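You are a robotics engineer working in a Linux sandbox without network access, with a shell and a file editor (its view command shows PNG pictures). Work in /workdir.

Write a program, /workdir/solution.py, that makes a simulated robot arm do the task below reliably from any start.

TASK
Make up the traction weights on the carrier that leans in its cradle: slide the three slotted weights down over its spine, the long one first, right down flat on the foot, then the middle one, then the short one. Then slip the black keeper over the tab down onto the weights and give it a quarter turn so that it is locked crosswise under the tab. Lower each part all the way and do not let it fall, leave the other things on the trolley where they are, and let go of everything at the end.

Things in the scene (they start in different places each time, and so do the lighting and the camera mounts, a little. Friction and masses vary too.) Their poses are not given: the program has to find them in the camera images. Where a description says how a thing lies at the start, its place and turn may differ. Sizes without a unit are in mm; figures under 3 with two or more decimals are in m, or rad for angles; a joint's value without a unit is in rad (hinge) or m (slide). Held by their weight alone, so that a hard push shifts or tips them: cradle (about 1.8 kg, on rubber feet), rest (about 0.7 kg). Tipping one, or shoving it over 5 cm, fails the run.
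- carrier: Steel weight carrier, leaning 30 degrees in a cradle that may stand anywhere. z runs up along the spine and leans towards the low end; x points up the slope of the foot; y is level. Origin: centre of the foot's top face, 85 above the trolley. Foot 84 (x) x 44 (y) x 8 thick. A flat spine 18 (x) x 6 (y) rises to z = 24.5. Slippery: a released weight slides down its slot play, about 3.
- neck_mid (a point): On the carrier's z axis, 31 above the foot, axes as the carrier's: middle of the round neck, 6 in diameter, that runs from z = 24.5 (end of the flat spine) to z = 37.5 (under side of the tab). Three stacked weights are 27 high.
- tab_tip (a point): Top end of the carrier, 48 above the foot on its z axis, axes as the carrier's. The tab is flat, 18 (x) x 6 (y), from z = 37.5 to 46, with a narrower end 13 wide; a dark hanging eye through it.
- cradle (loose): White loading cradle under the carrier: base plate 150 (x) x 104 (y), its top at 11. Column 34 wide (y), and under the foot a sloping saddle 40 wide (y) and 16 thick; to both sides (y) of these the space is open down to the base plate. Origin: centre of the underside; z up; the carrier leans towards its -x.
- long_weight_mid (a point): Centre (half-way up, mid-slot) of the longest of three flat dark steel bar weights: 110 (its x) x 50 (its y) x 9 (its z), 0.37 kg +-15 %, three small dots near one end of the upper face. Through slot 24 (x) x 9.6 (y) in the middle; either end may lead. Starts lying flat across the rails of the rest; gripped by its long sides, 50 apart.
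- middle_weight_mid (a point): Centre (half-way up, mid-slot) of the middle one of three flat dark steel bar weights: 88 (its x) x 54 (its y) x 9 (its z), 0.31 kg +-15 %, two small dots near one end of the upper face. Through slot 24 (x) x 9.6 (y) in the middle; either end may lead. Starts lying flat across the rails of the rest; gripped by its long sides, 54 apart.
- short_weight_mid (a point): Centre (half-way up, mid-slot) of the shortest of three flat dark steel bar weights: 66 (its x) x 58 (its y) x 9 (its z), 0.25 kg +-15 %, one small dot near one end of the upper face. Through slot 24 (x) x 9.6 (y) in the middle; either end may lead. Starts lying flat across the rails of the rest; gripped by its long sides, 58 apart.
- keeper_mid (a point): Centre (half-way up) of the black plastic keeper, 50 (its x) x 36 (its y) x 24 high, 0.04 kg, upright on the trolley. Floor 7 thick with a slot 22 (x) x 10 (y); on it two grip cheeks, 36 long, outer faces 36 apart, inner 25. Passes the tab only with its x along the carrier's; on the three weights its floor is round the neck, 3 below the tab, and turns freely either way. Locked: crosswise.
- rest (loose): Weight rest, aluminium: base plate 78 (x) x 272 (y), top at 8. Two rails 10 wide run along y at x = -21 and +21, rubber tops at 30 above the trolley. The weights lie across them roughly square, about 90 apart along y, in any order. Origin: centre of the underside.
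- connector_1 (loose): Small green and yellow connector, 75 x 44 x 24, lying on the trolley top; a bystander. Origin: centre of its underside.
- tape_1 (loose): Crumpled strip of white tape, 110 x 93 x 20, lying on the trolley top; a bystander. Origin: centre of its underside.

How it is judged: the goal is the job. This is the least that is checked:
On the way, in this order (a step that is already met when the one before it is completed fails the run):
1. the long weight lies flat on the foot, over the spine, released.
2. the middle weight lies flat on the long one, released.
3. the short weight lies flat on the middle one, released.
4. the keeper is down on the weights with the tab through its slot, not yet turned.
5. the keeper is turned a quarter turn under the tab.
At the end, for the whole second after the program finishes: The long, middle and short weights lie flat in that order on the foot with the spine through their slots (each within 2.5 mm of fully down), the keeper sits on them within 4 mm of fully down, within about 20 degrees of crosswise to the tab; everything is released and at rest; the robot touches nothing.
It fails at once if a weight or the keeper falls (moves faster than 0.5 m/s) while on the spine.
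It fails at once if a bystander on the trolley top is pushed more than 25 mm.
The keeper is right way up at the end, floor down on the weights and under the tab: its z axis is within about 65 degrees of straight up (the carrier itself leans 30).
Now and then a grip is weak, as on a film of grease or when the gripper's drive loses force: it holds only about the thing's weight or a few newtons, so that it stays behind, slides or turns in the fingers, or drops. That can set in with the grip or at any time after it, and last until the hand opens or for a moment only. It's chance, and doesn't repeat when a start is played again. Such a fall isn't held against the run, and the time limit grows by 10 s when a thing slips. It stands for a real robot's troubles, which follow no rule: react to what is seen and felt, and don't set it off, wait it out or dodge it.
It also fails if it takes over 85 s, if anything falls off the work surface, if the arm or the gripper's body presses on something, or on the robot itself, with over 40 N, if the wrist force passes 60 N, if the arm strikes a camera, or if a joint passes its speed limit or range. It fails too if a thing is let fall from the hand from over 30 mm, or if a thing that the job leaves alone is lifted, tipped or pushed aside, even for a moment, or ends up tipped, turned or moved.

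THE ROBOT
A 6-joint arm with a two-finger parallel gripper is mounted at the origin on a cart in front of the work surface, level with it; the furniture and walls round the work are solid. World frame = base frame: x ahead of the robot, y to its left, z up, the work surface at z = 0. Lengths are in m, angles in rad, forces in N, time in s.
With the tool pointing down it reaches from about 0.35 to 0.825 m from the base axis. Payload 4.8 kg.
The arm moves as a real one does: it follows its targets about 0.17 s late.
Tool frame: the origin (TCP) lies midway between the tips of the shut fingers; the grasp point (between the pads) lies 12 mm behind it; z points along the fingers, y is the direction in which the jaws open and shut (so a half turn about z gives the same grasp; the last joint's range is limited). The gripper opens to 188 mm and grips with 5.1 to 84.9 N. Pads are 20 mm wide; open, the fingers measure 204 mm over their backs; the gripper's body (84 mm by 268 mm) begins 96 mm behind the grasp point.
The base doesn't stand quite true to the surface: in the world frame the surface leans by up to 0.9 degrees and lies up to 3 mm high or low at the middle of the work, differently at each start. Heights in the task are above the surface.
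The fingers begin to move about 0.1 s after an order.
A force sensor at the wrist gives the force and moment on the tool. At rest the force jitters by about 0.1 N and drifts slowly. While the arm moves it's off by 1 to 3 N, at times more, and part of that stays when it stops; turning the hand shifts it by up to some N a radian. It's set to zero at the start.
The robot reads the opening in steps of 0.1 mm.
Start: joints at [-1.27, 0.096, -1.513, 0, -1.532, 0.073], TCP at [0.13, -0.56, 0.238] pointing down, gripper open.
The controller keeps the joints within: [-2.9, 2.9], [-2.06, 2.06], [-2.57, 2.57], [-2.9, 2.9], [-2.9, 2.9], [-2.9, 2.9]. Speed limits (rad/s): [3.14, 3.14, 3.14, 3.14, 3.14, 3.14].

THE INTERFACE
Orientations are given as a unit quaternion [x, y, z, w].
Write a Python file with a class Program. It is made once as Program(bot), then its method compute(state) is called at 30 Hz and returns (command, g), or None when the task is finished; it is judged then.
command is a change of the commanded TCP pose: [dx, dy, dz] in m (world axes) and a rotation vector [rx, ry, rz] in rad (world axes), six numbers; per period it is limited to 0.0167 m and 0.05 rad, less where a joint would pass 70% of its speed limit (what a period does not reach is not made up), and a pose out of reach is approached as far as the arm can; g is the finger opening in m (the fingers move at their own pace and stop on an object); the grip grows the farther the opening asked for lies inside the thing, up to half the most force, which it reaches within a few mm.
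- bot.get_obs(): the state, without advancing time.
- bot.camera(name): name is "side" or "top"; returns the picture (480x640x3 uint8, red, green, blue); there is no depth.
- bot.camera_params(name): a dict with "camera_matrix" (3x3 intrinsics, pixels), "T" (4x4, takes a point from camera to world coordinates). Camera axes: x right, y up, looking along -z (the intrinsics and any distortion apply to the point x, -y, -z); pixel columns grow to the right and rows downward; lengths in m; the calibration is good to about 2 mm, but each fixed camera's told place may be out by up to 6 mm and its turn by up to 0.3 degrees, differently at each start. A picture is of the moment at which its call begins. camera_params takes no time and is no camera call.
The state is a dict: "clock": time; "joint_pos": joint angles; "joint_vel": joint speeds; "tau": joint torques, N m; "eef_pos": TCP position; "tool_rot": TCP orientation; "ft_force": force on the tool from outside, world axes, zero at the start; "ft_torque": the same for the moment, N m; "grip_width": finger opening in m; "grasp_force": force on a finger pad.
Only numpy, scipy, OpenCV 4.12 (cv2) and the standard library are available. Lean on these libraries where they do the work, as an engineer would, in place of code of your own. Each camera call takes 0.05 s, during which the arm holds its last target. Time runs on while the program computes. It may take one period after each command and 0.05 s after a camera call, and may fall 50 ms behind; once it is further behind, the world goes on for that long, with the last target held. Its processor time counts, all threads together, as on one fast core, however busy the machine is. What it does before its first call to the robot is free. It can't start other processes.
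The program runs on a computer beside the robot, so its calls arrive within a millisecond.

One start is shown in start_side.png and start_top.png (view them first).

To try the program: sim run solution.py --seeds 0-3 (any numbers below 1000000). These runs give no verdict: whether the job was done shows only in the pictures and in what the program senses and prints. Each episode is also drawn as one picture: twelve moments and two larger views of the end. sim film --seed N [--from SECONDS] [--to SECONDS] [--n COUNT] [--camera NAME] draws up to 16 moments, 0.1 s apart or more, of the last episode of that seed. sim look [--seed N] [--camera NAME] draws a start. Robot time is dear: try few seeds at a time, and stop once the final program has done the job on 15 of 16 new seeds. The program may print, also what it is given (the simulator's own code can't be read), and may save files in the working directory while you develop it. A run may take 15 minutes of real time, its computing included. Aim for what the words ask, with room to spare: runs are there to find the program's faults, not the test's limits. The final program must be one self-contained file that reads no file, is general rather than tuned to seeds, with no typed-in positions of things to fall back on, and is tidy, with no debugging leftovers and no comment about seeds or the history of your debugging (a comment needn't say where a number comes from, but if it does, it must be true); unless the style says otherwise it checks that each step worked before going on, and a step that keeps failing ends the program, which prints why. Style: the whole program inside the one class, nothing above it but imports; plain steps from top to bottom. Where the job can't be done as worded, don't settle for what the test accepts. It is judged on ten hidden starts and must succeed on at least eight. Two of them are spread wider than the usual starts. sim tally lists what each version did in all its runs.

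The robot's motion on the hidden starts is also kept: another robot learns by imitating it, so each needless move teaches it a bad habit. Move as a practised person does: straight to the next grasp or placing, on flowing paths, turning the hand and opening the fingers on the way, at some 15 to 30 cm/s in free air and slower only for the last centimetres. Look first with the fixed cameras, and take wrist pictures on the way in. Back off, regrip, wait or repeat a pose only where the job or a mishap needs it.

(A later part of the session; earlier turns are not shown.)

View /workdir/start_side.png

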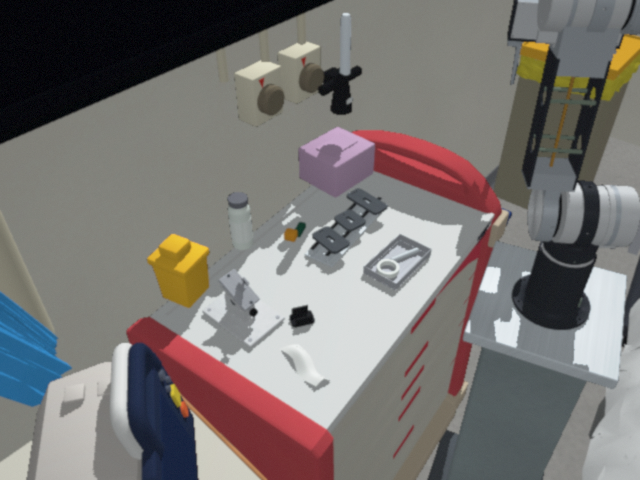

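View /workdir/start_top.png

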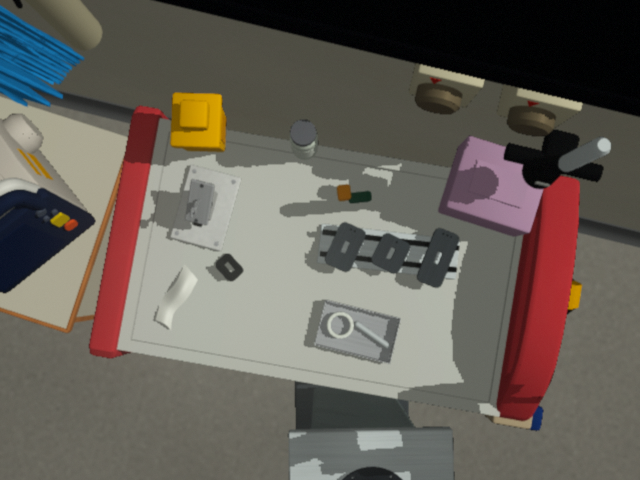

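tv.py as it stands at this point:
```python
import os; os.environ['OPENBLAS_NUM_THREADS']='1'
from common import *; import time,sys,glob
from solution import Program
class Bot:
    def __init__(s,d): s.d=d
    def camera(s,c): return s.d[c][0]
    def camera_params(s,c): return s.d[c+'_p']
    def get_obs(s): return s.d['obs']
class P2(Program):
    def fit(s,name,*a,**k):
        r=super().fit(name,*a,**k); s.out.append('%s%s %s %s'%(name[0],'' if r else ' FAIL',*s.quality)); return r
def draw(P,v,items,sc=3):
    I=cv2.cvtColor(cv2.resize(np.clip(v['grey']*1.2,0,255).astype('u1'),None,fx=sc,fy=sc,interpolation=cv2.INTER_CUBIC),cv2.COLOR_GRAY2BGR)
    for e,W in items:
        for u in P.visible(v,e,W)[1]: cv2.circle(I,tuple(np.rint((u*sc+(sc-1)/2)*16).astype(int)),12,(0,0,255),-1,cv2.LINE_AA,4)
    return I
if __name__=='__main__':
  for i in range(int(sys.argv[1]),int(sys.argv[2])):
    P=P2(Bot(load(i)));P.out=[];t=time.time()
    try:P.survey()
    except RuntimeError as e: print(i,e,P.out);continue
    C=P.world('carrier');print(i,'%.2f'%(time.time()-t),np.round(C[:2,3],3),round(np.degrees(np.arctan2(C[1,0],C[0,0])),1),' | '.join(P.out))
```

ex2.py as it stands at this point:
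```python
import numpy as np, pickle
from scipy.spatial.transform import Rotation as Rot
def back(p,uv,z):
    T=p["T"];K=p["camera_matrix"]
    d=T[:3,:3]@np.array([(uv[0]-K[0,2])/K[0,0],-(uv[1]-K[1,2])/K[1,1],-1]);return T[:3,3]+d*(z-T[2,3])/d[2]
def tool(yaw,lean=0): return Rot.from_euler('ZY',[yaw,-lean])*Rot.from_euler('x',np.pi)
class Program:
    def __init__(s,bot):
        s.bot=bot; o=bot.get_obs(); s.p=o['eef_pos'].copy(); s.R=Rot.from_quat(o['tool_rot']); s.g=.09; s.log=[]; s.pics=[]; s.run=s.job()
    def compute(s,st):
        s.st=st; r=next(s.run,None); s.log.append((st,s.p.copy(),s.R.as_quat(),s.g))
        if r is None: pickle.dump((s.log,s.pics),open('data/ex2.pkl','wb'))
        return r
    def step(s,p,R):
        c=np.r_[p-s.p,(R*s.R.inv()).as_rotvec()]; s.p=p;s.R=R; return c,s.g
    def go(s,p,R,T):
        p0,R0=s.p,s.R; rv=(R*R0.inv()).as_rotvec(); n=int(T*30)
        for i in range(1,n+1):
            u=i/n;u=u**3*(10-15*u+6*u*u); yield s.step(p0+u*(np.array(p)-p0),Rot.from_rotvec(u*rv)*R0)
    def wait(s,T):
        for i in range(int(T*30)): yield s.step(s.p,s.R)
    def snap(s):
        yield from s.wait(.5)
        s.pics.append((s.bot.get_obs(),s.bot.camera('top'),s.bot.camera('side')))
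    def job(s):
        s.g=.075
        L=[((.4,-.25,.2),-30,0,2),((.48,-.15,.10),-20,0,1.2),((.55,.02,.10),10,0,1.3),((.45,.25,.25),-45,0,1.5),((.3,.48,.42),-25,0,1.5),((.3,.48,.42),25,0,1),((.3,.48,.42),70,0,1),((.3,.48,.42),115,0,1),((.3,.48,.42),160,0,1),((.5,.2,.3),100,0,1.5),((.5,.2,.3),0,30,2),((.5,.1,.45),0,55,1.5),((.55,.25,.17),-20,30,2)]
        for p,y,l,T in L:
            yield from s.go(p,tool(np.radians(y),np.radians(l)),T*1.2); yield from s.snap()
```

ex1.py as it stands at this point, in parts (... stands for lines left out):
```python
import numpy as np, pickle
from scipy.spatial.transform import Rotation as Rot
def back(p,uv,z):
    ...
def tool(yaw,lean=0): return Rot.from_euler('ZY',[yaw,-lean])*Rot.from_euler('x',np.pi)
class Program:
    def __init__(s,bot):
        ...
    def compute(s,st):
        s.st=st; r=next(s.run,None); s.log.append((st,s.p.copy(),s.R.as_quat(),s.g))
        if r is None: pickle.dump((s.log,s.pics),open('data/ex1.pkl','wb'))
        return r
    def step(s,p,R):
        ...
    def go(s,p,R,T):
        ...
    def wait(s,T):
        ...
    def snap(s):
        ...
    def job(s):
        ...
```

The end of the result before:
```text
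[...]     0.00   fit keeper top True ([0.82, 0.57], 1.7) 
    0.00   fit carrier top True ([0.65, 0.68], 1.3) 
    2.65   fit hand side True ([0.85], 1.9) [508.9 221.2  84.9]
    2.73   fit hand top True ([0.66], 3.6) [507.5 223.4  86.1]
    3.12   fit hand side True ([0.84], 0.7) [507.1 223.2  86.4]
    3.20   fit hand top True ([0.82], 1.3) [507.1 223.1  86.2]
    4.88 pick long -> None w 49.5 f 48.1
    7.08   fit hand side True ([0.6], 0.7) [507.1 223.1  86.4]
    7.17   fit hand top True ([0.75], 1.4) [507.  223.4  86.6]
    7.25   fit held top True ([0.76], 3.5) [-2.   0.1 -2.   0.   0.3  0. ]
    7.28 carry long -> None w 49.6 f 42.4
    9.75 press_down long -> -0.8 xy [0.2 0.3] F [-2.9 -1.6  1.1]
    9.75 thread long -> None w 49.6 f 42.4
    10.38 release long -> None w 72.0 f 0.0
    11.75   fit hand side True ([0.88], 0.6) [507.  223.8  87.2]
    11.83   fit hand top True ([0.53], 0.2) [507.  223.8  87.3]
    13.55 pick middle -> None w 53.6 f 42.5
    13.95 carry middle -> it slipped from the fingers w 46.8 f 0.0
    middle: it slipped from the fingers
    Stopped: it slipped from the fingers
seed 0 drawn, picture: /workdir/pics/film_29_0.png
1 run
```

```bash
cd /workdir; cat > tl.py <<'E'
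import pickle,sys,numpy as np
from scipy.spatial.transform import Rotation as Rot
np.set_printoptions(precision=1,suppress=True,linewidth=200,sign=' ',floatmode='fixed')
L,V,lens,F=pickle.load(open('data/r%s.pkl'%sys.argv[1],'rb'));a,b=float(sys.argv[2]),float(sys.argv[3]);k=int(sys.argv[4]) if len(sys.argv)>4 else 1
for st,ph,w,trim,g,cpu,S,H in L[::k]:
    if a<=st['clock']<=b and w is not None:
        p=st['eef_pos'];q=w[:3,3];f=st['ft_force']
        if ph.split()[0] in('press_down','thread','lock','release'): p=(p-S[:3,3])@S[:3,:3];q=(q-S[:3,3])@S[:3,:3];f=f@S[:3,:3]
        print('%.2f %-14s'%(st['clock'],ph[:14]),p*1e3,q*1e3,'trim',trim[:3]*1e3,'F',f,'T',st['ft_torque']*10,'w %.1f %.1f'%(st['grip_width']*1e3,st['grasp_force']),'cpu %d'%(cpu*1e3))
E
python3 tl.py 0 3.6 5.6 2;echo; python3 tl.py 0 7 10.6 3;echo; python3 tl.py 0 12.4 14
```

View /workdir/pics/film_29_0.png

```text
3.62 pick long      [ 447.8 -161.1   65.5] [ 449.6 -160.3   46.8] trim [ 1.9  1.1 -2.7] F [-1.0 -0.3 -2.1] T [ 0.0  0.1 -0.1] w 72.0 0.0 cpu 0
3.68 pick long      [ 448.9 -159.4   58.2] [ 449.6 -160.3   44.3] trim [ 2.0  1.0 -4.0] F [-0.6  0.2 -0.5] T [ 0.5 -0.2  0.0] w 72.0 0.0 cpu 0
3.75 pick long      [ 449.5 -158.8   52.9] [ 449.6 -160.3   41.8] trim [ 2.0  0.7 -4.9] F [-0.7  0.3 -0.7] T [ 0.2  0.0  0.1] w 72.0 0.0 cpu 0
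3.82 pick long      [ 449.8 -158.7   48.3] [ 449.6 -160.3   39.2] trim [ 2.0  0.5 -5.4] F [ 0.1 -0.3 -0.2] T [-0.2  0.1  0.1] w 72.0 0.0 cpu 0
3.88 pick long      [ 450.0 -158.4   44.3] [ 449.6 -160.2   36.7] trim [ 1.9  0.2 -5.6] F [-0.3 -0.1 -0.3] T [-0.1  0.0  0.0] w 72.0 0.0 cpu 0
3.95 pick long      [ 450.2 -158.1   40.6] [ 449.6 -160.2   34.5] trim [ 1.9 -0.1 -5.7] F [-0.9  0.4 -0.4] T [ 0.1  0.2  0.1] w 72.0 0.0 cpu 0
4.02 pick long      [ 450.2 -157.9   37.4] [ 449.6 -160.2   32.6] trim [ 1.8 -0.5 -5.6] F [-1.1  0.7  0.1] T [ 0.1 -0.0  0.0] w 72.0 0.0 cpu 0
4.08 pick long      [ 450.1 -158.1   34.7] [ 449.6 -160.2   31.1] trim [ 1.7 -0.9 -5.4] F [-0.6 -0.3 -0.1] T [ 0.1  0.2  0.2] w 72.0 0.0 cpu 0
4.15 pick long      [ 450.0 -158.5   32.4] [ 449.6 -160.2   30.0] trim [ 1.6 -1.2 -5.2] F [-0.5 -0.2 -0.3] T [ 0.1  0.0  0.0] w 72.0 0.0 cpu 0
4.22 pick long      [ 449.8 -159.0   30.7] [ 449.6 -160.2   29.5] trim [ 1.6 -1.4 -5.0] F [-0.5  1.1  5.7] T [ 3.9 -0.8  0.2] w 72.0 4.1 cpu 0
4.28 pick long      [ 449.8 -159.1   30.7] [ 449.8 -159.1   30.7] trim [ 1.5 -1.5 -5.0] F [ 0.1  2.7  9.5] T [ 7.4 -1.3  0.1] w 72.0 4.8 cpu 1
4.35 pick long      [ 449.7 -159.1   30.6] [ 449.8 -159.1   31.2] trim [ 1.5 -1.7 -5.1] F [  0.3   3.3  12.3] T [ 8.9 -1.9 -0.0] w 72.0 6.3 cpu 0
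4.42 pick long      [ 449.8 -159.1   30.6] [ 449.8 -159.1   31.6] trim [ 1.5 -1.9 -5.3] F [  0.1   3.0  12.4] T [ 7.7 -1.7 -0.1] w 72.0 6.3 cpu 0
4.48 pick long      [ 449.8 -159.1   30.6] [ 449.8 -159.1   31.7] trim [ 1.5 -1.9 -5.3] F [  0.1   2.8  12.4] T [ 7.5 -1.5  0.0] w 72.0 6.3 cpu 0
4.55 pick long      [ 449.8 -159.1   30.6] [ 449.8 -159.1   31.7] trim [ 1.5 -1.9 -5.2] F [  0.1   2.9  12.4] T [ 7.4 -1.7 -0.0] w 72.0 6.3 cpu 0
4.62 pick long      [ 449.7 -159.1   30.6] [ 449.8 -159.1   31.7] trim [ 1.5 -1.9 -5.0] F [  0.0   2.7  12.3] T [ 7.4 -1.5 -0.1] w 72.0 6.3 cpu 0
4.68 pick long      [ 449.7 -159.1   30.6] [ 449.8 -159.1   31.7] trim [ 1.5 -1.9 -4.8] F [-0.0  2.7 12.5] T [ 7.3 -1.5 -0.1] w 72.0 6.3 cpu 0
4.75 pick long      [ 449.7 -159.2   30.6] [ 449.8 -159.1   31.7] trim [ 1.5 -1.9 -4.7] F [-0.1  1.6 12.1] T [ 6.0 -1.7  1.4] w 69.4 6.1 cpu 0
4.82 pick long      [ 450.2 -159.0   30.5] [ 449.8 -159.1   31.7] trim [ 1.5 -1.9 -4.5] F [  0.4   3.8  11.5] T [11.1 -3.2  1.0] w 57.2 5.9 cpu 0
4.88 carry long     [ 450.7 -159.0   30.4] [ 449.8 -159.1   32.0] trim [ 1.3 -1.9 -4.3] F [-0.2  2.7 10.9] T [10.6 -3.5  0.0] w 49.5 48.1 cpu 0
4.95 carry long     [ 450.6 -159.1   30.4] [ 449.8 -159.1   34.2] trim [ 1.2 -1.9 -4.1] F [-0.5  2.3 11.1] T [ 8.5 -2.2  0.1] w 49.5 48.7 cpu 0
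5.02 carry long     [ 450.7 -159.1   30.5] [ 449.8 -159.1   38.5] trim [ 1.0 -1.9 -3.9] F [-0.4  1.8 10.9] T [ 6.7 -2.1 -0.1] w 49.5 48.7 cpu 0
5.08 carry long     [ 450.6 -159.1   30.5] [ 449.8 -159.1   44.8] trim [ 0.9 -1.9 -3.6] F [  0.3   1.7  10.1] T [ 6.7 -3.5 -0.1] w 49.5 48.5 cpu 0
5.15 carry long     [ 449.7 -158.9   30.9] [ 449.8 -159.1   52.8] trim [ 0.9 -2.0 -2.9] F [ 2.9 -0.8 -4.0] T [-0.8 -7.2  0.2] w 49.6 42.7 cpu 0
5.22 carry long     [ 443.7 -157.5   32.9] [ 449.9 -157.9   62.3] trim [ 1.1 -2.0 -2.4] F [-0.4 -1.0 -6.3] T [-0.4  0.4  0.4] w 49.6 42.4 cpu 0
5.28 carry long     [ 441.4 -156.8   40.0] [ 450.1 -154.3   72.8] trim [ 1.1 -2.0 -2.4] F [-1.6 -0.5 -6.1] T [-0.1  1.5  0.2] w 49.6 42.4 cpu 0
5.35 carry long     [ 445.1 -158.3   50.4] [ 450.5 -148.3   84.1] trim [ 1.1 -2.0 -2.4] F [-0.7  0.0 -2.9] T [ 0.1  0.2  0.2] w 49.6 42.4 cpu 0
5.42 carry long     [ 448.8 -159.6   61.8] [ 451.0 -140.0   95.6] trim [ 1.1 -2.0 -2.4] F [ 1.0 -0.3 -4.8] T [-1.2 -2.6 -0.1] w 49.6 42.4 cpu 0
5.48 carry long     [ 447.9 -158.7   73.3] [ 451.6 -129.5  107.0] trim [ 1.1 -2.0 -2.4] F [-2.5 -5.5 -3.6] T [-5.3  1.9 -0.1] w 49.6 42.4 cpu 0
5.55 carry long     [ 448.6 -151.6   84.7] [ 452.4 -117.0  117.8] trim [ 1.1 -2.0 -2.4] F [-0.6 -0.2 -2.6] T [-0.9  0.2  0.0] w 49.6 42.4 cpu 0

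7.08 carry long     [ 470.7  225.2  151.0] [ 474.4  238.1  149.1] trim [ 2.2  0.9 -2.9] F [-0.9  0.8 -3.5] T [ 5.3  9.8  0.4] w 49.6 42.4 cpu 5
7.28 thread long    [ 0.4 -1.3 72.6] [ 0.1 -0.6 71.5] trim [ 2.5  1.6 -3.2] F [-2.4  0.1 -3.5] T [ 5.1  9.8  0.3] w 49.6 42.4 cpu 0
7.38 thread long    [  0.1   0.9  72.3] [ 0.4 -0.5 69.2] trim [ 2.5  1.3 -3.4] F [-2.4 -0.3 -2.9] T [ 4.8  9.9  0.3] w 49.6 42.4 cpu 0
7.48 thread long    [-0.2  1.4 71.3] [ 1.0 -0.3 64.9] trim [ 2.4  0.9 -3.4] F [-2.1 -0.3 -3.3] T [ 4.6  9.5  0.1] w 49.6 42.4 cpu 0
7.58 press_down lon [-0.7  1.4 69.3] [ 1.5 -0.0 59.3] trim [ 2.5  0.3 -3.4] F [-2.5  0.0 -3.4] T [  4.9  10.4   0.1] w 49.6 42.4 cpu 0
7.68 press_down lon [  0.5   2.4  65.7] [  1.9   0.1  53.2] trim [ 2.7 -0.3 -3.7] F [-3.0 -0.4 -2.4] T [ 4.8  9.9  0.2] w 49.6 42.4 cpu 0
7.78 press_down lon [  2.4   3.4  60.7] [  2.0   0.1  49.5] trim [ 2.6 -1.1 -4.4] F [-2.4  0.6 -3.1] T [ 4.6  9.7  0.2] w 49.6 42.4 cpu 0
7.88 press_down lon [  3.0   2.6  54.7] [  2.0   0.1  46.5] trim [ 2.5 -1.8 -5.2] F [-2.0  0.3 -2.6] T [ 4.6  9.7  0.2] w 49.6 42.4 cpu 0
7.98 press_down lon [  2.5   1.0  49.3] [  2.0   0.1  43.5] trim [ 2.4 -2.1 -5.6] F [-2.8 -1.0 -2.9] T [ 4.4  9.8 -0.0] w 49.6 42.4 cpu 0
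8.08 press_down lon [ 1.9 -0.0 44.9] [  2.0   0.1  40.5] trim [ 2.3 -2.1 -5.5] F [-2.5  0.1 -3.0] T [ 4.7  9.9  0.0] w 49.6 42.4 cpu 0
8.18 press_down lon [ 1.8 -0.6 41.3] [  2.0   0.1  37.5] trim [ 2.3 -1.9 -5.2] F [-2.5 -0.2 -3.0] T [ 4.5  9.7 -0.0] w 49.6 42.4 cpu 0
8.28 press_down lon [ 1.7 -0.8 38.2] [  2.0   0.1  34.5] trim [ 2.3 -1.7 -4.9] F [-2.4 -0.3 -3.1] T [ 4.6  9.8  0.1] w 49.6 42.4 cpu 0
8.38 press_down lon [ 1.7 -0.7 35.3] [  2.0   0.1  31.5] trim [ 2.2 -1.5 -4.6] F [-2.4 -0.8 -2.5] T [ 4.7  9.9 -0.0] w 49.6 42.4 cpu 1
8.48 press_down lon [ 1.7 -0.6 32.6] [  2.0   0.1  28.5] trim [ 2.2 -1.3 -4.3] F [-2.2 -0.6 -2.7] T [ 4.5  9.7  0.1] w 49.6 42.4 cpu 0
8.58 press_down lon [ 1.8 -0.4 29.9] [  2.0   0.1  25.5] trim [ 2.3 -1.1 -4.1] F [-2.6 -0.2 -3.3] T [ 4.6  9.9  0.1] w 49.6 42.4 cpu 0
8.68 press_down lon [ 1.8 -0.3 27.1] [  2.0   0.1  22.5] trim [ 2.3 -1.0 -4.0] F [-2.5 -0.7 -3.4] T [ 4.6  9.9  0.0] w 49.6 42.4 cpu 0
8.78 press_down lon [ 1.9 -0.1 24.3] [  2.0   0.1  19.5] trim [ 2.3 -0.9 -3.9] F [-1.9  0.0 -3.4] T [ 4.6  9.8 -0.0] w 49.6 42.4 cpu 0
8.88 press_down lon [  1.9   0.0  21.4] [  2.0   0.1  16.5] trim [ 2.3 -0.9 -3.8] F [-2.7 -0.3 -3.2] T [ 4.7  9.8  0.1] w 49.6 42.4 cpu 0
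8.98 press_down lon [  1.9   0.1  18.5] [  2.0   0.1  13.5] trim [ 2.3 -0.9 -3.8] F [-2.3 -0.8 -2.6] T [ 4.6  9.8 -0.1] w 49.6 42.4 cpu 0
9.08 press_down lon [  2.0   0.1  15.6] [  2.0   0.1  10.5] trim [ 2.3 -0.9 -3.8] F [-2.7 -1.2 -2.6] T [ 4.4  9.9  0.0] w 49.6 42.4 cpu 0
9.18 press_down lon [  2.0   0.1  12.6] [ 2.0  0.1  7.5] trim [ 2.3 -0.9 -3.8] F [-2.3 -0.5 -2.9] T [ 4.6  9.7  0.0] w 49.6 42.4 cpu 0
9.28 press_down lon [ 2.0  0.1  9.6] [ 2.0  0.1  5.3] trim [ 2.3 -0.9 -3.8] F [-2.2 -0.4 -2.9] T [ 4.6  9.7  0.0] w 49.6 42.4 cpu 0
9.38 press_down lon [ 1.9  0.1  6.8] [ 2.0  0.1  3.8] trim [ 2.3 -0.9 -3.8] F [-2.2 -0.3 -3.1] T [ 4.6  9.9  0.2] w 49.6 42.4 cpu 0
9.48 press_down lon [ 1.9  0.1  4.7] [ 2.0  0.1  2.7] trim [ 2.3 -0.8 -3.8] F [-2.3 -0.5 -3.1] T [ 4.6  9.8 -0.0] w 49.6 42.4 cpu 0
9.58 press_down lon [ 2.0  0.1  3.2] [ 2.0  0.1  1.7] trim [ 2.3 -0.8 -3.7] F [-2.4 -0.4 -3.2] T [ 4.5  9.9  0.0] w 49.6 42.4 cpu 0
9.68 press_down lon [ 2.0  0.2  2.0] [ 2.0  0.1  0.7] trim [ 2.3 -0.8 -3.6] F [-2.2 -0.7 -3.1] T [ 4.5  9.8  0.2] w 49.6 42.4 cpu 0
9.78 release long   [ 2.3  0.6  1.7] [ 2.2  0.4  1.8] trim [ 2.2 -0.8 -3.7] F [-3.0 -1.9  4.5] T [ 4.1 12.1 -0.5] w 49.6 42.4 cpu 0
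9.88 release long   [ 2.8  1.0  1.4] [ 2.2  0.4  1.8] trim [ 2.1 -1.0 -3.9] F [-0.2 -0.5 -0.7] T [ 2.6  5.6  0.2] w 52.3 0.0 cpu 0
9.98 release long   [ 3.3  0.9  1.3] [ 2.2  0.4  3.7] trim [ 1.8 -1.0 -4.0] F [-0.9 -0.3  0.1] T [ 3.0  5.9 -0.1] w 68.1 0.0 cpu 1
10.08 release long   [ 3.3  0.7  1.3] [  2.2   0.4  13.3] trim [ 1.5 -0.9 -4.0] F [-0.7 -0.1  0.0] T [ 3.1  5.9  0.2] w 71.6 0.0 cpu 0
10.18 release long   [ 3.0 -0.9  2.3] [  2.2   0.4  29.1] trim [ 1.2 -0.6 -3.7] F [-1.7  0.4 -1.6] T [ 3.4  6.5  0.2] w 72.0 0.0 cpu 0
10.28 release long   [ 3.1 -6.0 10.1] [  2.2   0.4  47.7] trim [ 1.2 -0.6 -3.7] F [ 1.0 -1.4 -2.6] T [ 2.1  4.2 -0.1] w 72.0 0.0 cpu 0
10.38 pick middle    [ 494.6  223.4  110.7] [ 479.4  236.5  144.5] trim [ 1.2 -0.6 -3.7] F [-0.6 -0.1 -1.0] T [ 3.0  5.9  0.1] w 72.0 0.0 cpu 0
10.48 pick middle    [ 487.0  227.9  126.2] [ 473.5  233.5  155.1] trim [ 1.2 -0.6 -3.7] F [ 0.0 -0.2 -0.1] T [ 3.0  6.0 -0.0] w 72.0 0.0 cpu 0
10.58 pick middle    [ 478.9  231.8  140.1] [ 470.8  222.3  158.8] trim [ 0.9  0.3 -2.4] F [-0.6 -0.3  0.9] T [ 2.8  5.5 -0.0] w 75.5 0.0 cpu 0

12.42 pick middle    [463.7 -74.4  52.2] [463.9 -75.3  43.7] trim [ 0.2 -0.3 -5.5] F [-1.6  0.8 -0.3] T [ 0.0  0.2  0.1] w 76.0 0.0 cpu 0
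12.45 pick middle    [463.4 -74.4  50.2] [463.9 -75.3  42.4] trim [ 0.2 -0.4 -5.6] F [-1.5  0.2  0.3] T [ 0.0  0.2  0.0] w 76.0 0.0 cpu 0
12.48 pick middle    [463.2 -74.5  48.3] [463.9 -75.3  41.1] trim [ 0.3 -0.5 -5.6] F [-0.8  0.6  0.2] T [ 0.1 -0.1 -0.0] w 76.0 0.0 cpu 0
12.52 pick middle    [463.0 -74.5  46.5] [463.9 -75.3  39.9] trim [ 0.3 -0.5 -5.6] F [-0.6  0.7 -0.3] T [ 0.1  0.0  0.0] w 76.0 0.0 cpu 0
12.55 pick middle    [462.9 -74.6  44.8] [463.9 -75.3  38.8] trim [ 0.4 -0.6 -5.6] F [-0.7  0.6  0.3] T [-0.0  0.0  0.1] w 76.0 0.0 cpu 0
12.58 pick middle    [462.8 -74.6  43.2] [463.8 -75.3  37.7] trim [ 0.5 -0.7 -5.6] F [-0.6  0.4 -0.2] T [ 0.1  0.1 -0.0] w 76.0 0.0 cpu 0
12.62 pick middle    [462.7 -74.6  41.7] [463.8 -75.3  36.7] trim [ 0.6 -0.7 -5.5] F [-0.9  0.3  0.3] T [ 0.1  0.2 -0.0] w 76.0 0.0 cpu 0
12.65 pick middle    [462.7 -74.7  40.3] [463.8 -75.3  35.8] trim [ 0.7 -0.8 -5.4] F [-0.6  0.2  0.1] T [ 0.0  0.1  0.0] w 76.0 0.0 cpu 0
12.68 pick middle    [462.6 -74.7  38.9] [463.8 -75.3  34.9] trim [ 0.8 -0.8 -5.3] F [-0.9 -0.4 -0.3] T [-0.0 -0.0  0.0] w 76.0 0.0 cpu 0
12.72 pick middle    [462.6 -74.7  37.7] [463.8 -75.3  34.2] trim [ 0.9 -0.9 -5.2] F [-0.9 -0.2 -0.3] T [ 0.1  0.1 -0.1] w 76.0 0.0 cpu 0
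12.75 pick middle    [462.6 -74.8  36.5] [463.8 -75.3  33.6] trim [ 1.0 -0.9 -5.1] F [-1.2 -0.1  0.3] T [ 0.0  0.1  0.2] w 76.0 0.0 cpu 0
12.78 pick middle    [462.7 -74.8  35.5] [463.8 -75.3  33.2] trim [ 1.1 -0.9 -5.0] F [-0.9  0.3  0.0] T [ 0.1 -0.1  0.1] w 76.0 0.0 cpu 0
12.82 pick middle    [462.7 -74.8  34.6] [463.8 -75.3  32.8] trim [ 1.2 -1.0 -4.9] F [-0.7 -0.0 -0.3] T [ 0.2  0.0  0.0] w 76.0 0.0 cpu 0
12.85 pick middle    [462.7 -74.8  33.7] [463.8 -75.3  32.6] trim [ 1.3 -1.0 -4.8] F [-0.8  0.0 -0.0] T [ 0.0 -0.1 -0.1] w 76.0 0.0 cpu 0
12.88 pick middle    [462.8 -74.8  33.0] [463.8 -75.3  32.6] trim [ 1.3 -1.1 -4.7] F [-0.9  0.1  0.0] T [-0.0 -0.0  0.2] w 76.0 0.0 cpu 0
12.92 pick middle    [462.8 -74.8  32.4] [463.8 -75.3  32.6] trim [ 1.4 -1.1 -4.6] F [-0.7 -0.3 -0.2] T [-0.1  0.0 -0.0] w 76.0 0.0 cpu 0
12.95 pick middle    [462.9 -74.8  32.0] [463.8 -75.3  32.6] trim [ 1.5 -1.1 -4.5] F [-0.7 -0.4  0.1] T [-0.1 -0.1  0.2] w 76.0 0.0 cpu 0
12.98 pick middle    [462.9 -74.8  31.7] [463.8 -75.3  32.6] trim [ 1.6 -1.2 -4.4] F [-0.9 -0.3  2.3] T [ 1.1  0.1  0.1] w 76.0 1.3 cpu 0
13.02 pick middle    [463.0 -74.9  31.8] [463.8 -75.3  32.6] trim [ 1.6 -1.2 -4.4] F [-0.8 -0.1  2.7] T [ 1.7  0.1  0.1] w 76.0 1.3 cpu 0
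13.05 pick middle    [463.0 -74.9  31.7] [463.8 -75.3  32.6] trim [ 1.7 -1.3 -4.3] F [-0.9  0.1  3.2] T [ 2.2  0.2  0.3] w 76.0 1.5 cpu 0
13.08 pick middle    [463.0 -74.9  31.8] [463.8 -75.3  32.6] trim [ 1.8 -1.3 -4.2] F [-0.8  0.1  3.6] T [ 1.9  0.1  0.2] w 76.0 1.7 cpu 0
13.12 pick middle    [463.0 -74.9  31.8] [463.8 -75.3  32.6] trim [ 1.8 -1.3 -4.2] F [-1.0  0.0  3.5] T [ 1.7  0.0  0.2] w 76.0 1.7 cpu 0
13.15 pick middle    [463.0 -74.9  31.8] [463.8 -75.3  32.6] trim [ 1.9 -1.4 -4.1] F [-0.8 -0.1  3.5] T [ 1.6  0.0  0.2] w 76.0 1.7 cpu 0
13.18 pick middle    [463.0 -74.9  31.8] [463.8 -75.3  32.6] trim [ 2.0 -1.4 -4.0] F [-1.0  0.1  3.5] T [ 1.8  0.1  0.3] w 76.0 1.7 cpu 0
13.22 pick middle    [463.0 -74.9  31.8] [463.8 -75.3  32.6] trim [ 2.0 -1.4 -4.0] F [-1.0  0.0  3.5] T [ 1.9  0.0  0.3] w 76.0 1.7 cpu 0
13.25 pick middle    [463.0 -74.9  31.8] [463.8 -75.3  32.6] trim [ 2.1 -1.5 -3.9] F [-1.0  0.0  3.5] T [ 2.0  0.1  0.2] w 76.0 1.7 cpu 0
13.28 pick middle    [463.0 -74.9  31.8] [463.8 -75.3  32.6] trim [ 2.2 -1.5 -3.8] F [-1.0 -0.1  3.4] T [ 1.6  0.0  0.1] w 76.0 1.7 cpu 0
13.32 pick middle    [463.0 -74.9  31.8] [463.8 -75.3  32.6] trim [ 2.2 -1.5 -3.8] F [-0.9 -0.1  3.4] T [ 1.7  0.1  0.2] w 76.0 1.7 cpu 0
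13.35 pick middle    [463.1 -74.9  31.8] [463.8 -75.3  32.6] trim [ 2.3 -1.6 -3.7] F [-1.0 -0.0  3.5] T [ 1.8  0.0  0.2] w 76.0 1.7 cpu 0
13.38 pick middle    [463.0 -74.9  31.8] [463.8 -75.3  32.6] trim [ 2.3 -1.6 -3.7] F [-1.0  0.0  3.3] T [ 1.8  0.2  0.2] w 76.0 1.7 cpu 0
13.42 pick middle    [463.6 -74.4  31.8] [463.8 -75.3  32.6] trim [ 2.4 -1.7 -3.6] F [-0.8  2.4  3.4] T [ 8.4 -1.2  0.7] w 73.2 1.7 cpu 0
13.45 pick middle    [464.8 -73.3  31.7] [463.8 -75.3  32.6] trim [ 2.3 -1.8 -3.5] F [-1.1  2.1  3.1] T [ 5.5 -0.6  0.4] w 67.8 1.1 cpu 0
13.48 pick middle    [466.2 -72.4  31.6] [463.8 -75.3  32.6] trim [ 2.1 -2.0 -3.5] F [-0.1  8.0  0.9] T [ 9.9 -1.7  0.0] w 61.0 0.7 cpu 0
13.52 pick middle    [465.7 -74.6  31.7] [463.8 -75.3  32.6] trim [ 1.9 -2.1 -3.4] F [-4.1 -4.7  2.9] T [ 4.3 -2.7  0.7] w 53.8 13.4 cpu 0
13.55 carry middle   [465.6 -75.7  31.7] [463.8 -75.3  32.8] trim [ 1.8 -2.1 -3.3] F [-1.1 -2.7  3.2] T [ 0.8 -0.1 -0.1] w 53.6 42.5 cpu 0
13.58 carry middle   [465.6 -75.7  31.7] [463.8 -75.3  33.7] trim [ 1.7 -2.0 -3.2] F [-0.6  2.0  1.2] T [ 5.5 -0.7  0.1] w 53.6 42.5 cpu 0
13.62 carry middle   [465.6 -75.7  31.7] [463.8 -75.3  35.0] trim [ 1.5 -2.0 -3.2] F [-1.0 -0.7  0.7] T [-1.8  0.6 -0.1] w 53.6 43.0 cpu 0
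13.65 carry middle   [465.6 -75.7  31.7] [463.8 -75.3  36.9] trim [ 1.4 -2.0 -3.1] F [-0.8 -0.0  0.4] T [ 0.3 -0.2  0.1] w 53.6 42.9 cpu 0
13.68 carry middle   [465.6 -75.7  31.7] [463.8 -75.3  39.3] trim [ 1.2 -2.0 -3.0] F [ 0.8  1.2 -0.4] T [ 3.2 -3.3  0.0] w 53.6 42.7 cpu 0
13.72 carry middle   [465.2 -75.7  31.7] [463.8 -75.3  42.2] trim [ 1.1 -1.9 -3.0] F [ 1.2  2.1 -0.7] T [ 3.4 -4.5  0.1] w 53.7 32.0 cpu 0
13.75 carry middle   [464.2 -76.0  31.8] [463.8 -75.3  45.6] trim [ 1.1 -1.9 -2.8] F [ 1.2  0.7  0.3] T [ 2.1 -4.5 -0.0] w 53.9 11.8 cpu 0
13.78 carry middle   [462.9 -76.0  31.9] [463.8 -75.3  49.4] trim [ 1.2 -1.8 -2.6] F [ 1.9  1.3 -0.3] T [ 3.8 -5.0  0.1] w 53.9 8.4 cpu 0
13.82 carry middle   [461.1 -76.0  32.4] [463.8 -75.3  53.6] trim [ 1.4 -1.8 -2.2] F [-0.1  1.0 -2.0] T [ 3.6 -3.0  0.0] w 53.9 7.8 cpu 0
13.85 carry middle   [459.6 -76.1  33.8] [463.8 -74.9  58.1] trim [ 1.7 -1.7 -1.8] F [-1.2  1.3 -1.9] T [ 3.3 -1.4  0.0] w 53.9 7.7 cpu 0
13.88 carry middle   [459.2 -76.2  36.4] [463.9 -73.8  63.0] trim [ 1.7 -1.7 -1.8] F [-1.4  1.1 -2.3] T [ 3.8 -1.5 -0.1] w 53.8 7.7 cpu 0
13.92 carry middle   [459.6 -76.1  39.9] [464.0 -71.8  68.1] trim [ 1.7 -1.7 -1.8] F [ 0.4  3.2 -2.8] T [ 4.2 -2.1  0.1] w 51.6 0.0 cpu 0
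Traceback (most recent call last):
  File "/workdir/tl.py", line 8, in <module>
    if ph.split()[0] in('press_down','thread','lock','release'): p=(p-S[:3,3])@S[:3,:3];q=(q-S[:3,3])@S[:3,:3];f=f@S[:3,:3]
       ~~~~~~~~~~^^^
IndexError: list index out of range
```

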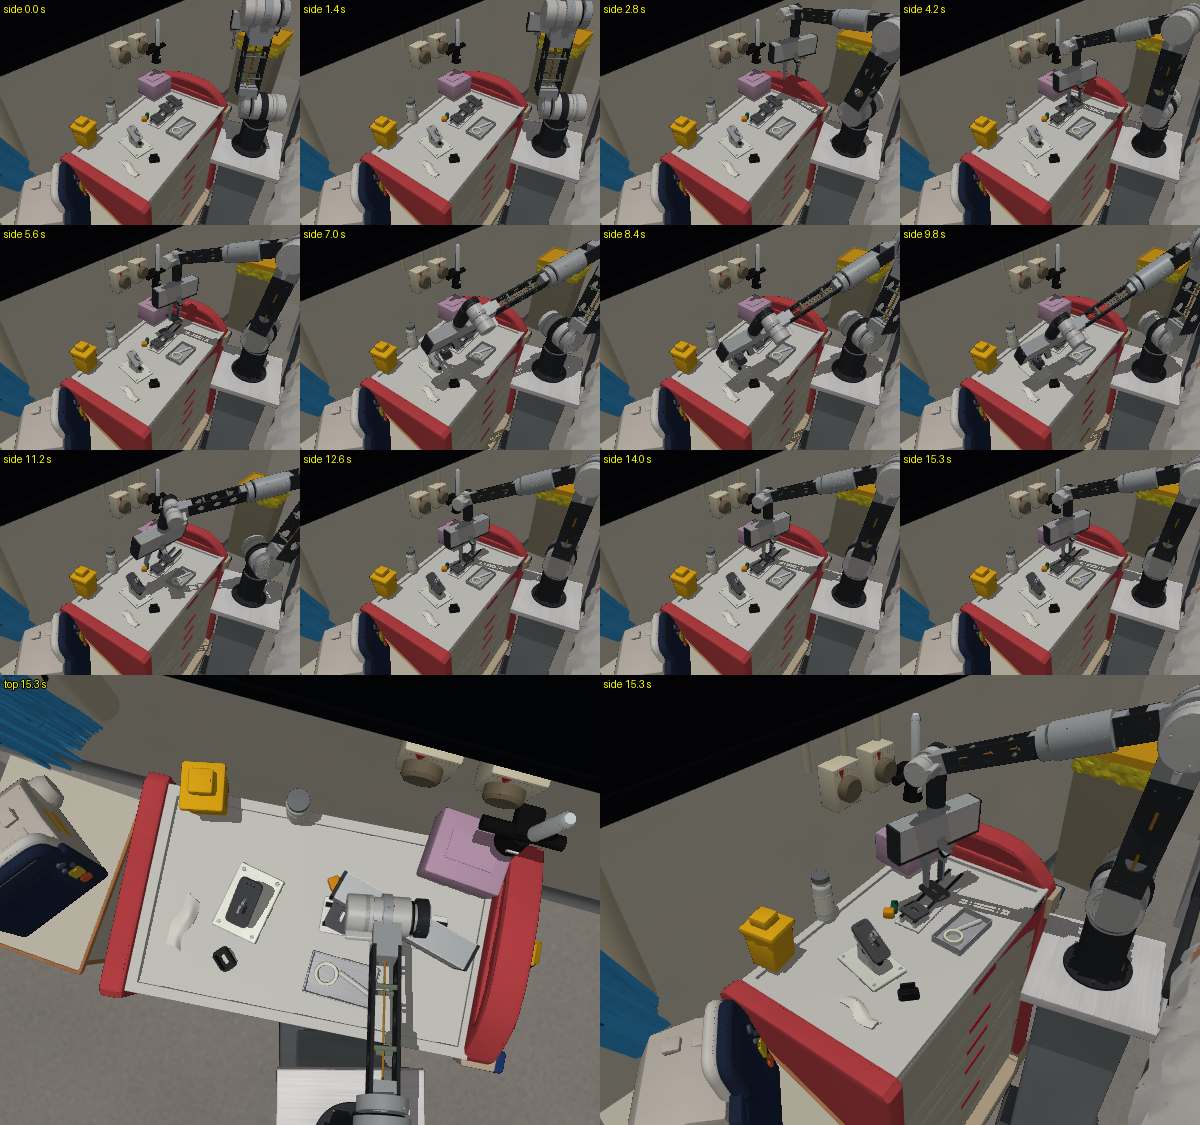

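```bash
cd /workdir; sed -i "s/if ph.split()\[0\] in/if ph.split(' ')[0] in/" tl.py; cat > kin.py <<'E'
import os; os.environ['OPENBLAS_NUM_THREADS']='1'
import pickle,numpy as np,cv2
from scipy.spatial.transform import Rotation as Rot
from scipy.optimize import least_squares
np.set_printoptions(precision=4,suppress=True,linewidth=200)
log=pickle.load(open('data/ex2.pkl','rb'))[0]+pickle.load(open('data/ex1.pkl','rb'))[0]
Q=np.array([l[0]['joint_pos'] for l in log])[::8];P=np.array([l[0]['eef_pos'] for l in log])[::8];R=Rot.from_quat([l[0]['tool_rot'] for l in log][::8])
import itertools
def fk(Q,sg,x):
    Rr=Rot.identity(len(Q));p=np.zeros((len(Q),3))
    for i,ax in enumerate('zyyzyz'):
        Rr=Rr*Rot.from_euler(ax,sg[i]*Q[:,i]);p=p+Rr.apply(x[3*i:3*i+3])
    return p,Rr
best=None
for sg in itertools.product((1,-1),repeat=6):
    d=fk(Q,sg,np.zeros(18))[1].inv()*R;e=(d*d.mean().inv()).magnitude().std()+(d*d.mean().inv()).magnitude().mean()
    if best is None or e<best[0]:best=e,sg,d.mean()
print(best[0],best[1],best[2].as_rotvec())
sg=best[1];r=least_squares(lambda x:np.r_[(fk(Q,sg,x)[0]-P).ravel(),x*1e-4],np.zeros(18));print(r.x.reshape(6,3),np.abs(r.fun).max())
x=r.x
def ik(p,q,Q0):
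    Qk=Q0.copy()
    for _ in range(5):
        def e(Qk):
            a,b=fk(Qk,sg,x);return np.c_[p-a,(Rot.from_quat(q)*(b*best[2]).inv()).as_rotvec()]
        e0=e(Qk);J=np.stack([(e0-e(Qk+1e-6*np.eye(6)[i]))/1e-6 for i in range(6)],2);Qk=Qk+np.linalg.solve(J,e0[...,None])[...,0]
    return Qk
if __name__=='__main__':
  log=pickle.load(open('data/ex1.pkl','rb'))[0]
  st0=log[0][0];print(fk(np.array([[-1.27,.096,-1.513,0,-1.532,.073]]),sg,x)[0],st0['eef_pos'])
  t=np.array([l[0]['clock'] for l in log]);Qm=np.array([l[0]['joint_pos'] for l in log])
  pn,Rn=fk(np.array([[-1.27,.096,-1.513,0,-1.532,.073]]),sg,x);dR=Rn[0]*best[2]*Rot.from_quat(st0['tool_rot']).inv()
  Qc=ik(np.array([l[1] for l in log])+pn-st0['eef_pos'],(Rot.from_quat([l[2] for l in log])*Rot.from_quat(st0['tool_rot']).inv()*Rn[0]*best[2]).as_quat(),Qm)
  Qd=np.stack([np.interp(t-.165,t,Qc[:,i]) for i in range(6)],1)
  V=np.gradient(Qd,t,axis=0);np.set_printoptions(precision=1)
  for k in range(0,len(t),3):print('%.2f'%t[k],(Qm-Qd)[k]*1e3,V[k]*1e2)
E
python3 kin.py
```

```text
3.388885421420051e-16 (1, 1, -1, 1, -1, 1) [0.     0.     3.1416]
[[ 0.      0.0036  0.2439]
 [-0.      0.0036  0.3863]
 [-0.      0.0036  0.2684]
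 [ 0.     -0.0263  0.2684]
 [-0.     -0.0263  0.1846]
 [ 0.      0.      0.1846]] 3.862999939291115e-05
[[ 0.1299 -0.5602  0.2387]] [ 0.1318 -0.5608  0.2354]
0.00 [-0.1  5.3 -0.2  4.6  3.5  0.3] [0. 0. 0. 0. 0. 0.]
0.10 [-0.1  5.3 -0.2  4.6  3.5  0.3] [0. 0. 0. 0. 0. 0.]
0.20 [-0.1  5.3 -0.2  4.6  3.5  0.3] [-0. -0.  0.  0. -0.  0.]
0.30 [-0.1  5.3 -0.1  4.6  3.5  0.3] [-0.  0.  0. -0. -0.  0.]
0.40 [-0.1  5.3 -0.1  4.6  3.5  0.3] [ 0. -0. -0. -0.  0. -0.]
0.50 [-0.1  5.2 -0.1  4.6  3.5  0.3] [ 0. -0. -0. -0.  0. -0.]
0.70 [-0.2  5.3 -0.   4.6  3.5  0.3] [ 0.1 -0.1 -0.1 -0.   0.  -0. ]
0.80 [-0.2  5.4  0.1  4.6  3.5  0.4] [ 0.6 -0.6 -0.7 -0.   0.1 -0.1]
0.90 [-2.   6.8  2.2  4.7  3.3  0.8] [ 3.6 -3.9 -4.5 -0.   0.6 -0.9]
1.00 [-5.6  5.7  5.8  2.6  2.5  0.5] [  8.3  -9.  -10.3  -0.    1.3  -2.1]
1.10 [-6.2  5.3  5.8  1.4  0.7  0.7] [ 14.5 -15.3 -17.4  -0.1   2.1  -3.3]
1.20 [-6.4  5.8  6.3  1.4 -1.7  1. ] [ 21.8 -21.9 -24.6  -0.1   2.8  -4.3]
1.30 [-7.1  6.8  7.6  0.7 -2.2  1.3] [ 30.  -28.1 -31.2  -0.1   3.2  -4.8]
1.40 [-8.7  8.3  9.3  0.5 -2.2  1.6] [ 38.9 -33.3 -36.4  -0.2   3.2  -4.4]
1.50 [-11.1   9.9  11.2   0.5  -2.2   1.6] [ 48.3 -36.9 -39.6  -0.2   2.8  -2.9]
1.60 [-13.9  11.1  12.6   0.6  -2.2   1.4] [ 57.7 -38.3 -40.4  -0.3   2.3  -0.4]
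1.70 [-16.8  11.7  13.2   0.7  -2.   -0.1] [ 66.6 -37.3 -38.8  -0.3   1.7   3.1]
1.80 [-19.8  11.5  13.1   0.8  -1.8  -1.7] [ 74.5 -33.8 -35.   -0.3   1.4   6.9]
1.90 [-22.5  10.4  12.2   0.9  -1.7  -2.9] [ 80.5 -27.9 -29.3  -0.4   1.5  10.5]
2.00 [-24.7   8.6  10.6   1.1  -1.7  -4.2] [ 83.8 -20.1 -22.2  -0.4   2.2  13.3]
2.10 [-26.    6.2   8.4   1.2  -1.9  -5.3] [ 83.9 -11.5 -14.6  -0.4   3.1  14.6]
2.20 [-25.2   3.4   6.    1.2  -2.1  -5.9] [80.7 -3.  -7.2 -0.4  4.2 14.3]
2.30 [-20.    0.4   3.5   1.2  -2.4  -6.1] [74.5  4.3 -0.7 -0.4  5.  12.8]
2.40 [-17.5  -6.3   0.9   0.8  -2.8  -6.3] [66.   9.8  4.3 -0.3  5.4 10.3]
2.50 [-14.7  -9.8  -5.5   1.   -2.9  -5.6] [56.  12.9  7.5 -0.3  5.3  7.6]
2.60 [-11.5 -11.3  -8.8   1.4  -3.   -4.8] [45.4 13.7  9.  -0.2  4.7  5.2]
2.70 [ -8.1 -12.   -9.6   1.7  -2.8  -3.9] [34.9 12.6  8.7 -0.2  3.8  3.2]
2.80 [ -4.6 -11.8  -9.8   1.8  -2.6  -3.1] [24.9 10.2  7.3 -0.1  2.8  1.8]
2.90 [-2.7 -9.5 -7.8  1.2 -1.9 -1.9] [15.9  7.   5.2 -0.1  1.8  0.9]
3.00 [-1.8 -6.2 -5.2  0.6 -1.3 -1.1] [ 8.4  3.9  2.9 -0.   1.   0.4]
3.10 [-1.2 -3.4 -3.2  0.2 -0.9 -0.6] [ 3.   1.4  1.1 -0.   0.4  0.1]
3.20 [-0.5 -1.4 -1.7  0.  -0.5 -0.3] [ 0.3  0.1  0.1 -0.   0.   0. ]
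3.30 [-0.2 -0.3 -0.9 -0.  -0.4 -0.1] [ 0. -0.  0. -0.  0.  0.]
3.40 [-0.2  0.1 -0.5 -0.1 -0.3 -0. ] [ 0. -0. -0.  0.  0.  0.]
3.50 [-0.2  0.3 -0.3 -0.1 -0.2  0. ] [ 0. -0.  0. -0. -0.  0.]
3.60 [-0.2  0.4 -0.2 -0.1 -0.2  0.1] [-0.  0. -0. -0.  0.  0.]
3.80 [-0.2  0.4  0.  -0.1 -0.4  0.1] [-0.   0.1 -0.4 -0.   0.4  0. ]
3.90 [-0.2  0.5  0.5 -0.1  0.6  0.1] [-0.   0.4 -2.2 -0.   2.6  0. ]
4.00 [-0.2  0.1  5.5 -0.2  0.2  0.1] [ -0.    2.2 -12.4  -0.   14.6   0.1]
4.10 [-0.2 -0.2  7.2 -0.1 -2.5  0.1] [ -0.    5.3 -23.5  -0.   28.7   0.1]
4.20 [ 0.3 -0.7  9.  -0.1 -7.   0.1] [ -0.    9.4 -31.3  -0.   40.7   0.2]
4.30 [  0.5  -1.8  11.6  -0.  -11.4   0.1] [ -0.   13.8 -33.4  -0.   47.2   0.2]
4.40 [  0.5  -3.1  12.7   0.  -14.5   0. ] [ -0.   16.5 -29.9  -0.1  46.4   0.2]
4.50 [  0.5  -4.1  12.    0.1 -15.5  -0. ] [ -0.   15.8 -22.6  -0.1  38.4   0.2]
4.60 [  0.5  -4.    9.9   0.2 -14.    0. ] [ -0.   11.4 -13.7  -0.   25.    0.1]
4.70 [  0.5  -3.    6.7   0.2 -10.2   0. ] [-0.   5.  -5.5 -0.  10.5  0.1]
4.80 [ 0.5 -1.2  3.6  0.2 -5.1  0.1] [-0.   0.5 -0.5 -0.   1.   0. ]
4.90 [ 0.6 -0.   1.7  0.2 -1.6  0.1] [ 0. -0.  0. -0.  0. -0.]
5.00 [ 0.5  0.3  1.   0.2 -0.5  0.1] [ 0. -0. -0.  0.  0.  0.]
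5.10 [ 0.6  0.4  0.6  0.1 -0.2  0.1] [ 0. -0. -0. -0. -0.  0.]
5.20 [ 0.5  0.5  0.4  0.2 -0.1  0.1] [-0.  0. -0. -0.  0.  0.]
5.40 [ 0.5  0.5  0.2  0.2 -0.2  0.1] [-0.   0.1 -0.1 -0.   0.2  0. ]
5.50 [0.5 0.7 0.  0.2 0.  0.1] [-0.   0.5 -0.5 -0.   0.9  0. ]
5.60 [0.6 0.6 0.2 0.2 0.1 0.1] [-0.   2.6 -2.7 -0.   5.3  0. ]
5.70 [ 0.6  0.1  0.8  0.2 -1.   0. ] [-0.   5.2 -5.2 -0.  10.4  0.1]
5.80 [ 0.5 -0.6  1.5  0.2 -2.5 -0. ] [-0.   7.5 -7.1 -0.  14.6  0.1]
5.90 [ 0.6 -1.3  2.   0.2 -4.1  0.1] [-0.   9.  -7.8 -0.  16.8  0.1]
6.00 [ 0.5 -1.8  2.3  0.2 -5.1  0.1] [-0.   9.1 -7.3 -0.  16.4  0.1]
6.10 [ 0.6 -2.   2.3 -0.3 -5.4  0. ] [-0.   7.7 -5.7 -0.  13.4  0.1]
6.20 [-0.7 -1.8  2.1 -1.1 -5.9  0.2] [-0.   5.1 -3.6 -0.   8.7  0.1]
6.30 [-0.7 -1.   1.3 -1.2 -4.8  0. ] [-0.   2.2 -1.5 -0.   3.6  0. ]
6.40 [-0.7 -1.1  2.6 -1.3 -6.4 -4.2] [-0.   0.2 -0.1 -0.   0.4  0. ]
6.50 [-0.7 -0.9  2.7 -1.3 -6.6 -3.9] [ 0.  0. -0. -0.  0. -0.]
6.60 [-0.7 -0.9  2.7 -1.3 -6.6 -3.9] [ 0. -0. -0.  0. -0.  0.]
6.70 [-0.8 -0.9  2.8 -1.3 -6.6 -3.9] [0. 0. 0. 0. 0. 0.]
6.80 [-0.8 -0.9  2.7 -1.3 -6.6 -3.9] [-0.  0.  0.  0. -0. -0.]
7.00 [-0.8 -0.9  2.8 -1.3 -6.6 -3.9] [ 0. -0.  0. -0.  0.  0.]
7.10 [ 1.7 -0.8  2.8  5.4 -3.4 -4.3] [-0. -0. -0. -0. -0.  0.]
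7.20 [ 1.  -0.8  2.5  4.   1.3 -3.6] [0. 0. 0. 0. 0. 0.]
7.30 [ 1.  -0.7  2.4  1.3  1.5 -1.4] [-0. -0. -0. -0. -0. -0.]
7.40 [ 1.  -0.6  2.4  1.4  1.5 -1.5] [ 0.  0.  0.  0.  0. -0.]
7.50 [ 1.1 -0.7  2.5  0.6  1.9  3.4] [ 0. -0.  0. -0. -0.  0.]
7.60 [ 1.  -0.7  2.5  0.7  1.9  3.3] [ 0. -0. -0. -0. -0.  0.]
7.70 [ 1.  -0.7  2.5  0.8  1.9  3.3] [ 0.  0.  0. -0.  0.  0.]
7.80 [ 1.  -0.7  2.4  0.8  1.9  3.3] [-0.  0.  0.  0.  0. -0.]
7.90 [ 0.9 -0.7  2.4  0.7  1.9  3.3] [ 0. -0.  0.  0.  0.  0.]
8.00 [ 1.  -0.7  2.4  0.8  1.9  3.3] [ 0. -0.  0.  0. -0. -0.]
8.20 [ 1.  -0.5  2.3  0.8  2.2  3.3] [ 0.  -0.3  0.2  0.  -0.5 -0. ]
8.30 [ 1.  -0.2  2.1  0.8  2.7  3.3] [ 0.  -1.7  1.2  0.  -2.9 -0. ]
8.40 [ 1.1  4.6 -1.9  1.1  8.2  4.1] [  0.   -9.6   6.8   0.  -16.4  -0.1]
8.50 [ 1.   8.8 -8.3  1.4  4.5  3.4] [  0.  -17.7  14.2   0.1 -32.   -0.2]
8.60 [ 0.2  9.9 -8.2  0.2  7.   2.9] [  0.  -22.5  21.9   0.1 -44.4  -0.2]
8.70 [  0.3  11.3 -10.5   0.2  15.1   2.9] [  0.  -22.3  27.9   0.1 -50.2  -0.3]
8.80 [  0.3  11.4 -12.6   0.1  18.1   2.9] [  0.  -18.2  29.8   0.1 -48.1  -0.2]
8.90 [  0.3  10.  -13.6   0.   18.7   2.9] [  0.  -12.4  26.3   0.  -38.8  -0.2]
9.00 [  0.3   8.  -12.9  -0.   16.7   2.8] [  0.   -6.9  17.9   0.  -24.8  -0.1]
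9.10 [ 0.3  5.6 -9.7 -0.  11.8  1.9] [  0.   -2.6   7.7   0.  -10.3  -0.1]
9.20 [ 0.3  3.3 -5.4 -0.   6.   1.3] [ 0.  -0.2  0.8  0.  -1.  -0. ]
9.30 [ 0.3  2.  -2.7 -0.   2.1  0.9] [ 0. -0.  0. -0. -0.  0.]
9.40 [ 0.3  1.4 -1.5  0.   0.7  0.6] [-0. -0.  0.  0. -0.  0.]
9.50 [ 0.3  1.  -0.9  0.   0.2  0.4] [-0.  0.  0.  0.  0. -0.]
9.60 [ 0.3  0.8 -0.5 -0.   0.1  0.3] [ 0. -0. -0. -0.  0.  0.]
9.80 [ 0.2  0.7 -0.1  0.  -0.1  0.1] [ 0.2 -0.2 -0.2 -0.   0.1  0.2]
9.90 [-0.   0.3  0.   0.1 -0.2 -0.2] [ 1.3 -1.2 -1.1 -0.1  0.6  1.3]
10.00 [-3.3  0.6  3.5  0.5 -2.2 -0.3] [ 8.1 -7.5 -6.6 -0.9  3.7  8.5]
10.10 [-10.3   1.8   5.9  -0.7  -2.9  -1. ] [ 18.5 -16.7 -14.7  -2.3   8.3  19.7]
10.20 [-10.5   4.3   6.4   0.5  -3.4  -3.5] [ 32.  -27.1 -23.8  -4.8  13.6  34.1]
10.30 [-12.7   7.5   8.6   1.   -5.3  -7.5] [ 47.8 -36.9 -32.1  -8.9  18.7  51.3]
10.40 [-16.9  10.6  11.5   2.  -12.  -12.3] [ 65.3 -44.  -38.1 -15.4  23.   70.8]
10.50 [-22.1  13.2  13.8   3.8 -16.7 -18.4] [ 83.7 -46.6 -40.6 -24.6  25.7  91.9]
10.60 [-28.1  14.5  15.3   6.7 -18.1 -25.2] [101.1 -43.1 -39.2 -36.1  26.5 112.8]
10.70 [-34.1  13.9  15.5  10.6 -18.9 -32.5] [114.9 -33.1 -33.6 -48.5  25.  130.8]
10.80 [-39.2  11.2  14.2  15.2 -18.8 -39.4] [122.  -17.4 -24.5 -59.   21.2 142.2]
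10.90 [-42.4   6.4  11.7  19.6 -17.9 -44.7] [120.6   0.9 -13.4 -65.   15.7 144.3]
11.00 [-40.9  -2.5   7.9  23.  -16.7 -47.2] [110.9  17.9  -2.2 -65.2   9.6 136.5]
11.10 [-33.4 -10.6   4.2  25.1 -13.1 -47.7] [ 95.3  30.2   7.3 -60.    4.1 120.6]
11.20 [-29.4 -15.4  -4.9  24.3 -12.1 -42.6] [ 77.   35.8  13.4 -51.1  -0.1  99.8]
11.30 [-23.7 -18.2  -8.2  21.6  -9.8 -36.4] [ 58.5  35.1  15.8 -40.4  -2.6  77.3]
11.40 [-17.7 -18.7  -9.6  18.5  -6.6 -29.4] [ 41.4  29.5  14.6 -29.5  -3.4  55.4]
11.50 [-11.8 -17.3  -9.6  15.   -3.8 -22. ] [ 26.4  21.   11.1 -19.2  -3.   35.7]
11.60 [ -6.6 -14.8  -8.8  11.5  -3.7 -15.1] [ 14.1  12.    6.5 -10.4  -1.9  19.1]
11.70 [ -3.  -10.1  -6.1   7.2  -2.3  -9. ] [ 5.1  4.4  2.5 -3.8 -0.7  6.9]
11.80 [-0.8 -5.4 -3.3  3.8 -1.6 -4. ] [ 0.4  0.4  0.2 -0.3 -0.1  0.6]
11.90 [ 0.  -2.4 -1.6  1.9 -1.6 -1.3] [0. 0. 0. 0. 0. 0.]
12.00 [-0.  -1.  -0.8  1.2 -1.7 -0.5] [ 0.  0.  0. -0.  0.  0.]
12.10 [ 0.  -0.3 -0.4  0.9 -1.7 -0.2] [ 0. -0.  0.  0. -0. -0.]
12.20 [ 0.   0.1 -0.2  0.8 -1.8 -0.2] [-0.  0. -0. -0.  0.  0.]
12.40 [ 0.1  0.3  0.   0.7 -1.7 -0.2] [-0.1  0.1 -0.1 -0.   0.1  0. ]
12.50 [ 0.1  0.5  0.1  0.7 -0.7 -0.2] [-0.5  0.4 -0.3 -0.1  0.9  0. ]
12.60 [ 1.7  0.4  1.2  0.6 -0.4 -0.3] [-2.7  2.4 -1.9 -0.8  5.1  0.1]
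12.70 [ 3.3 -0.1  4.1  0.9 -1.1 -0.2] [-5.2  4.9 -3.7 -1.6  9.9  0.3]
12.80 [ 3.8 -0.9  5.9  0.7 -2.1 -0.3] [-7.3  7.  -5.  -2.4 13.9  0.5]
12.90 [ 3.7 -1.5  4.6  1.4 -3.8 -0.3] [-8.3  8.4 -5.5 -2.9 16.   0.7]
13.00 [ 3.4 -1.9  3.6  1.6 -4.7 -0.4] [-8.1  8.5 -5.1 -3.  15.5  0.8]
13.10 [ 2.9 -2.   2.7  1.7 -4.9 -0.5] [-6.6  7.1 -4.  -2.6 12.7  0.8]
13.20 [ 2.2 -1.8  1.9  1.6 -4.3 -0.5] [-4.2  4.7 -2.5 -1.7  8.2  0.6]
13.30 [ 1.3 -1.2  1.3  1.4 -3.  -0.5] [-1.8  2.  -1.  -0.7  3.4  0.2]
13.40 [ 0.5 -0.4  0.7  1.  -1.3 -0.4] [-0.2  0.2 -0.1 -0.1  0.3  0. ]
13.50 [ 0.   0.1  0.4  0.7 -0.2 -0.3] [ 0. -0.  0. -0. -0.  0.]
13.60 [-0.1  0.3  0.3  0.7  0.1 -0.3] [ 0. -0.  0.  0. -0.  0.]
13.70 [-0.1  0.3  0.2  0.7  0.2 -0.3] [ 0. -0.  0. -0.  0. -0.]
13.80 [-0.1  0.4  0.2  0.7  0.3 -0.3] [ 0. -0.  0. -0.  0.  0.]
```

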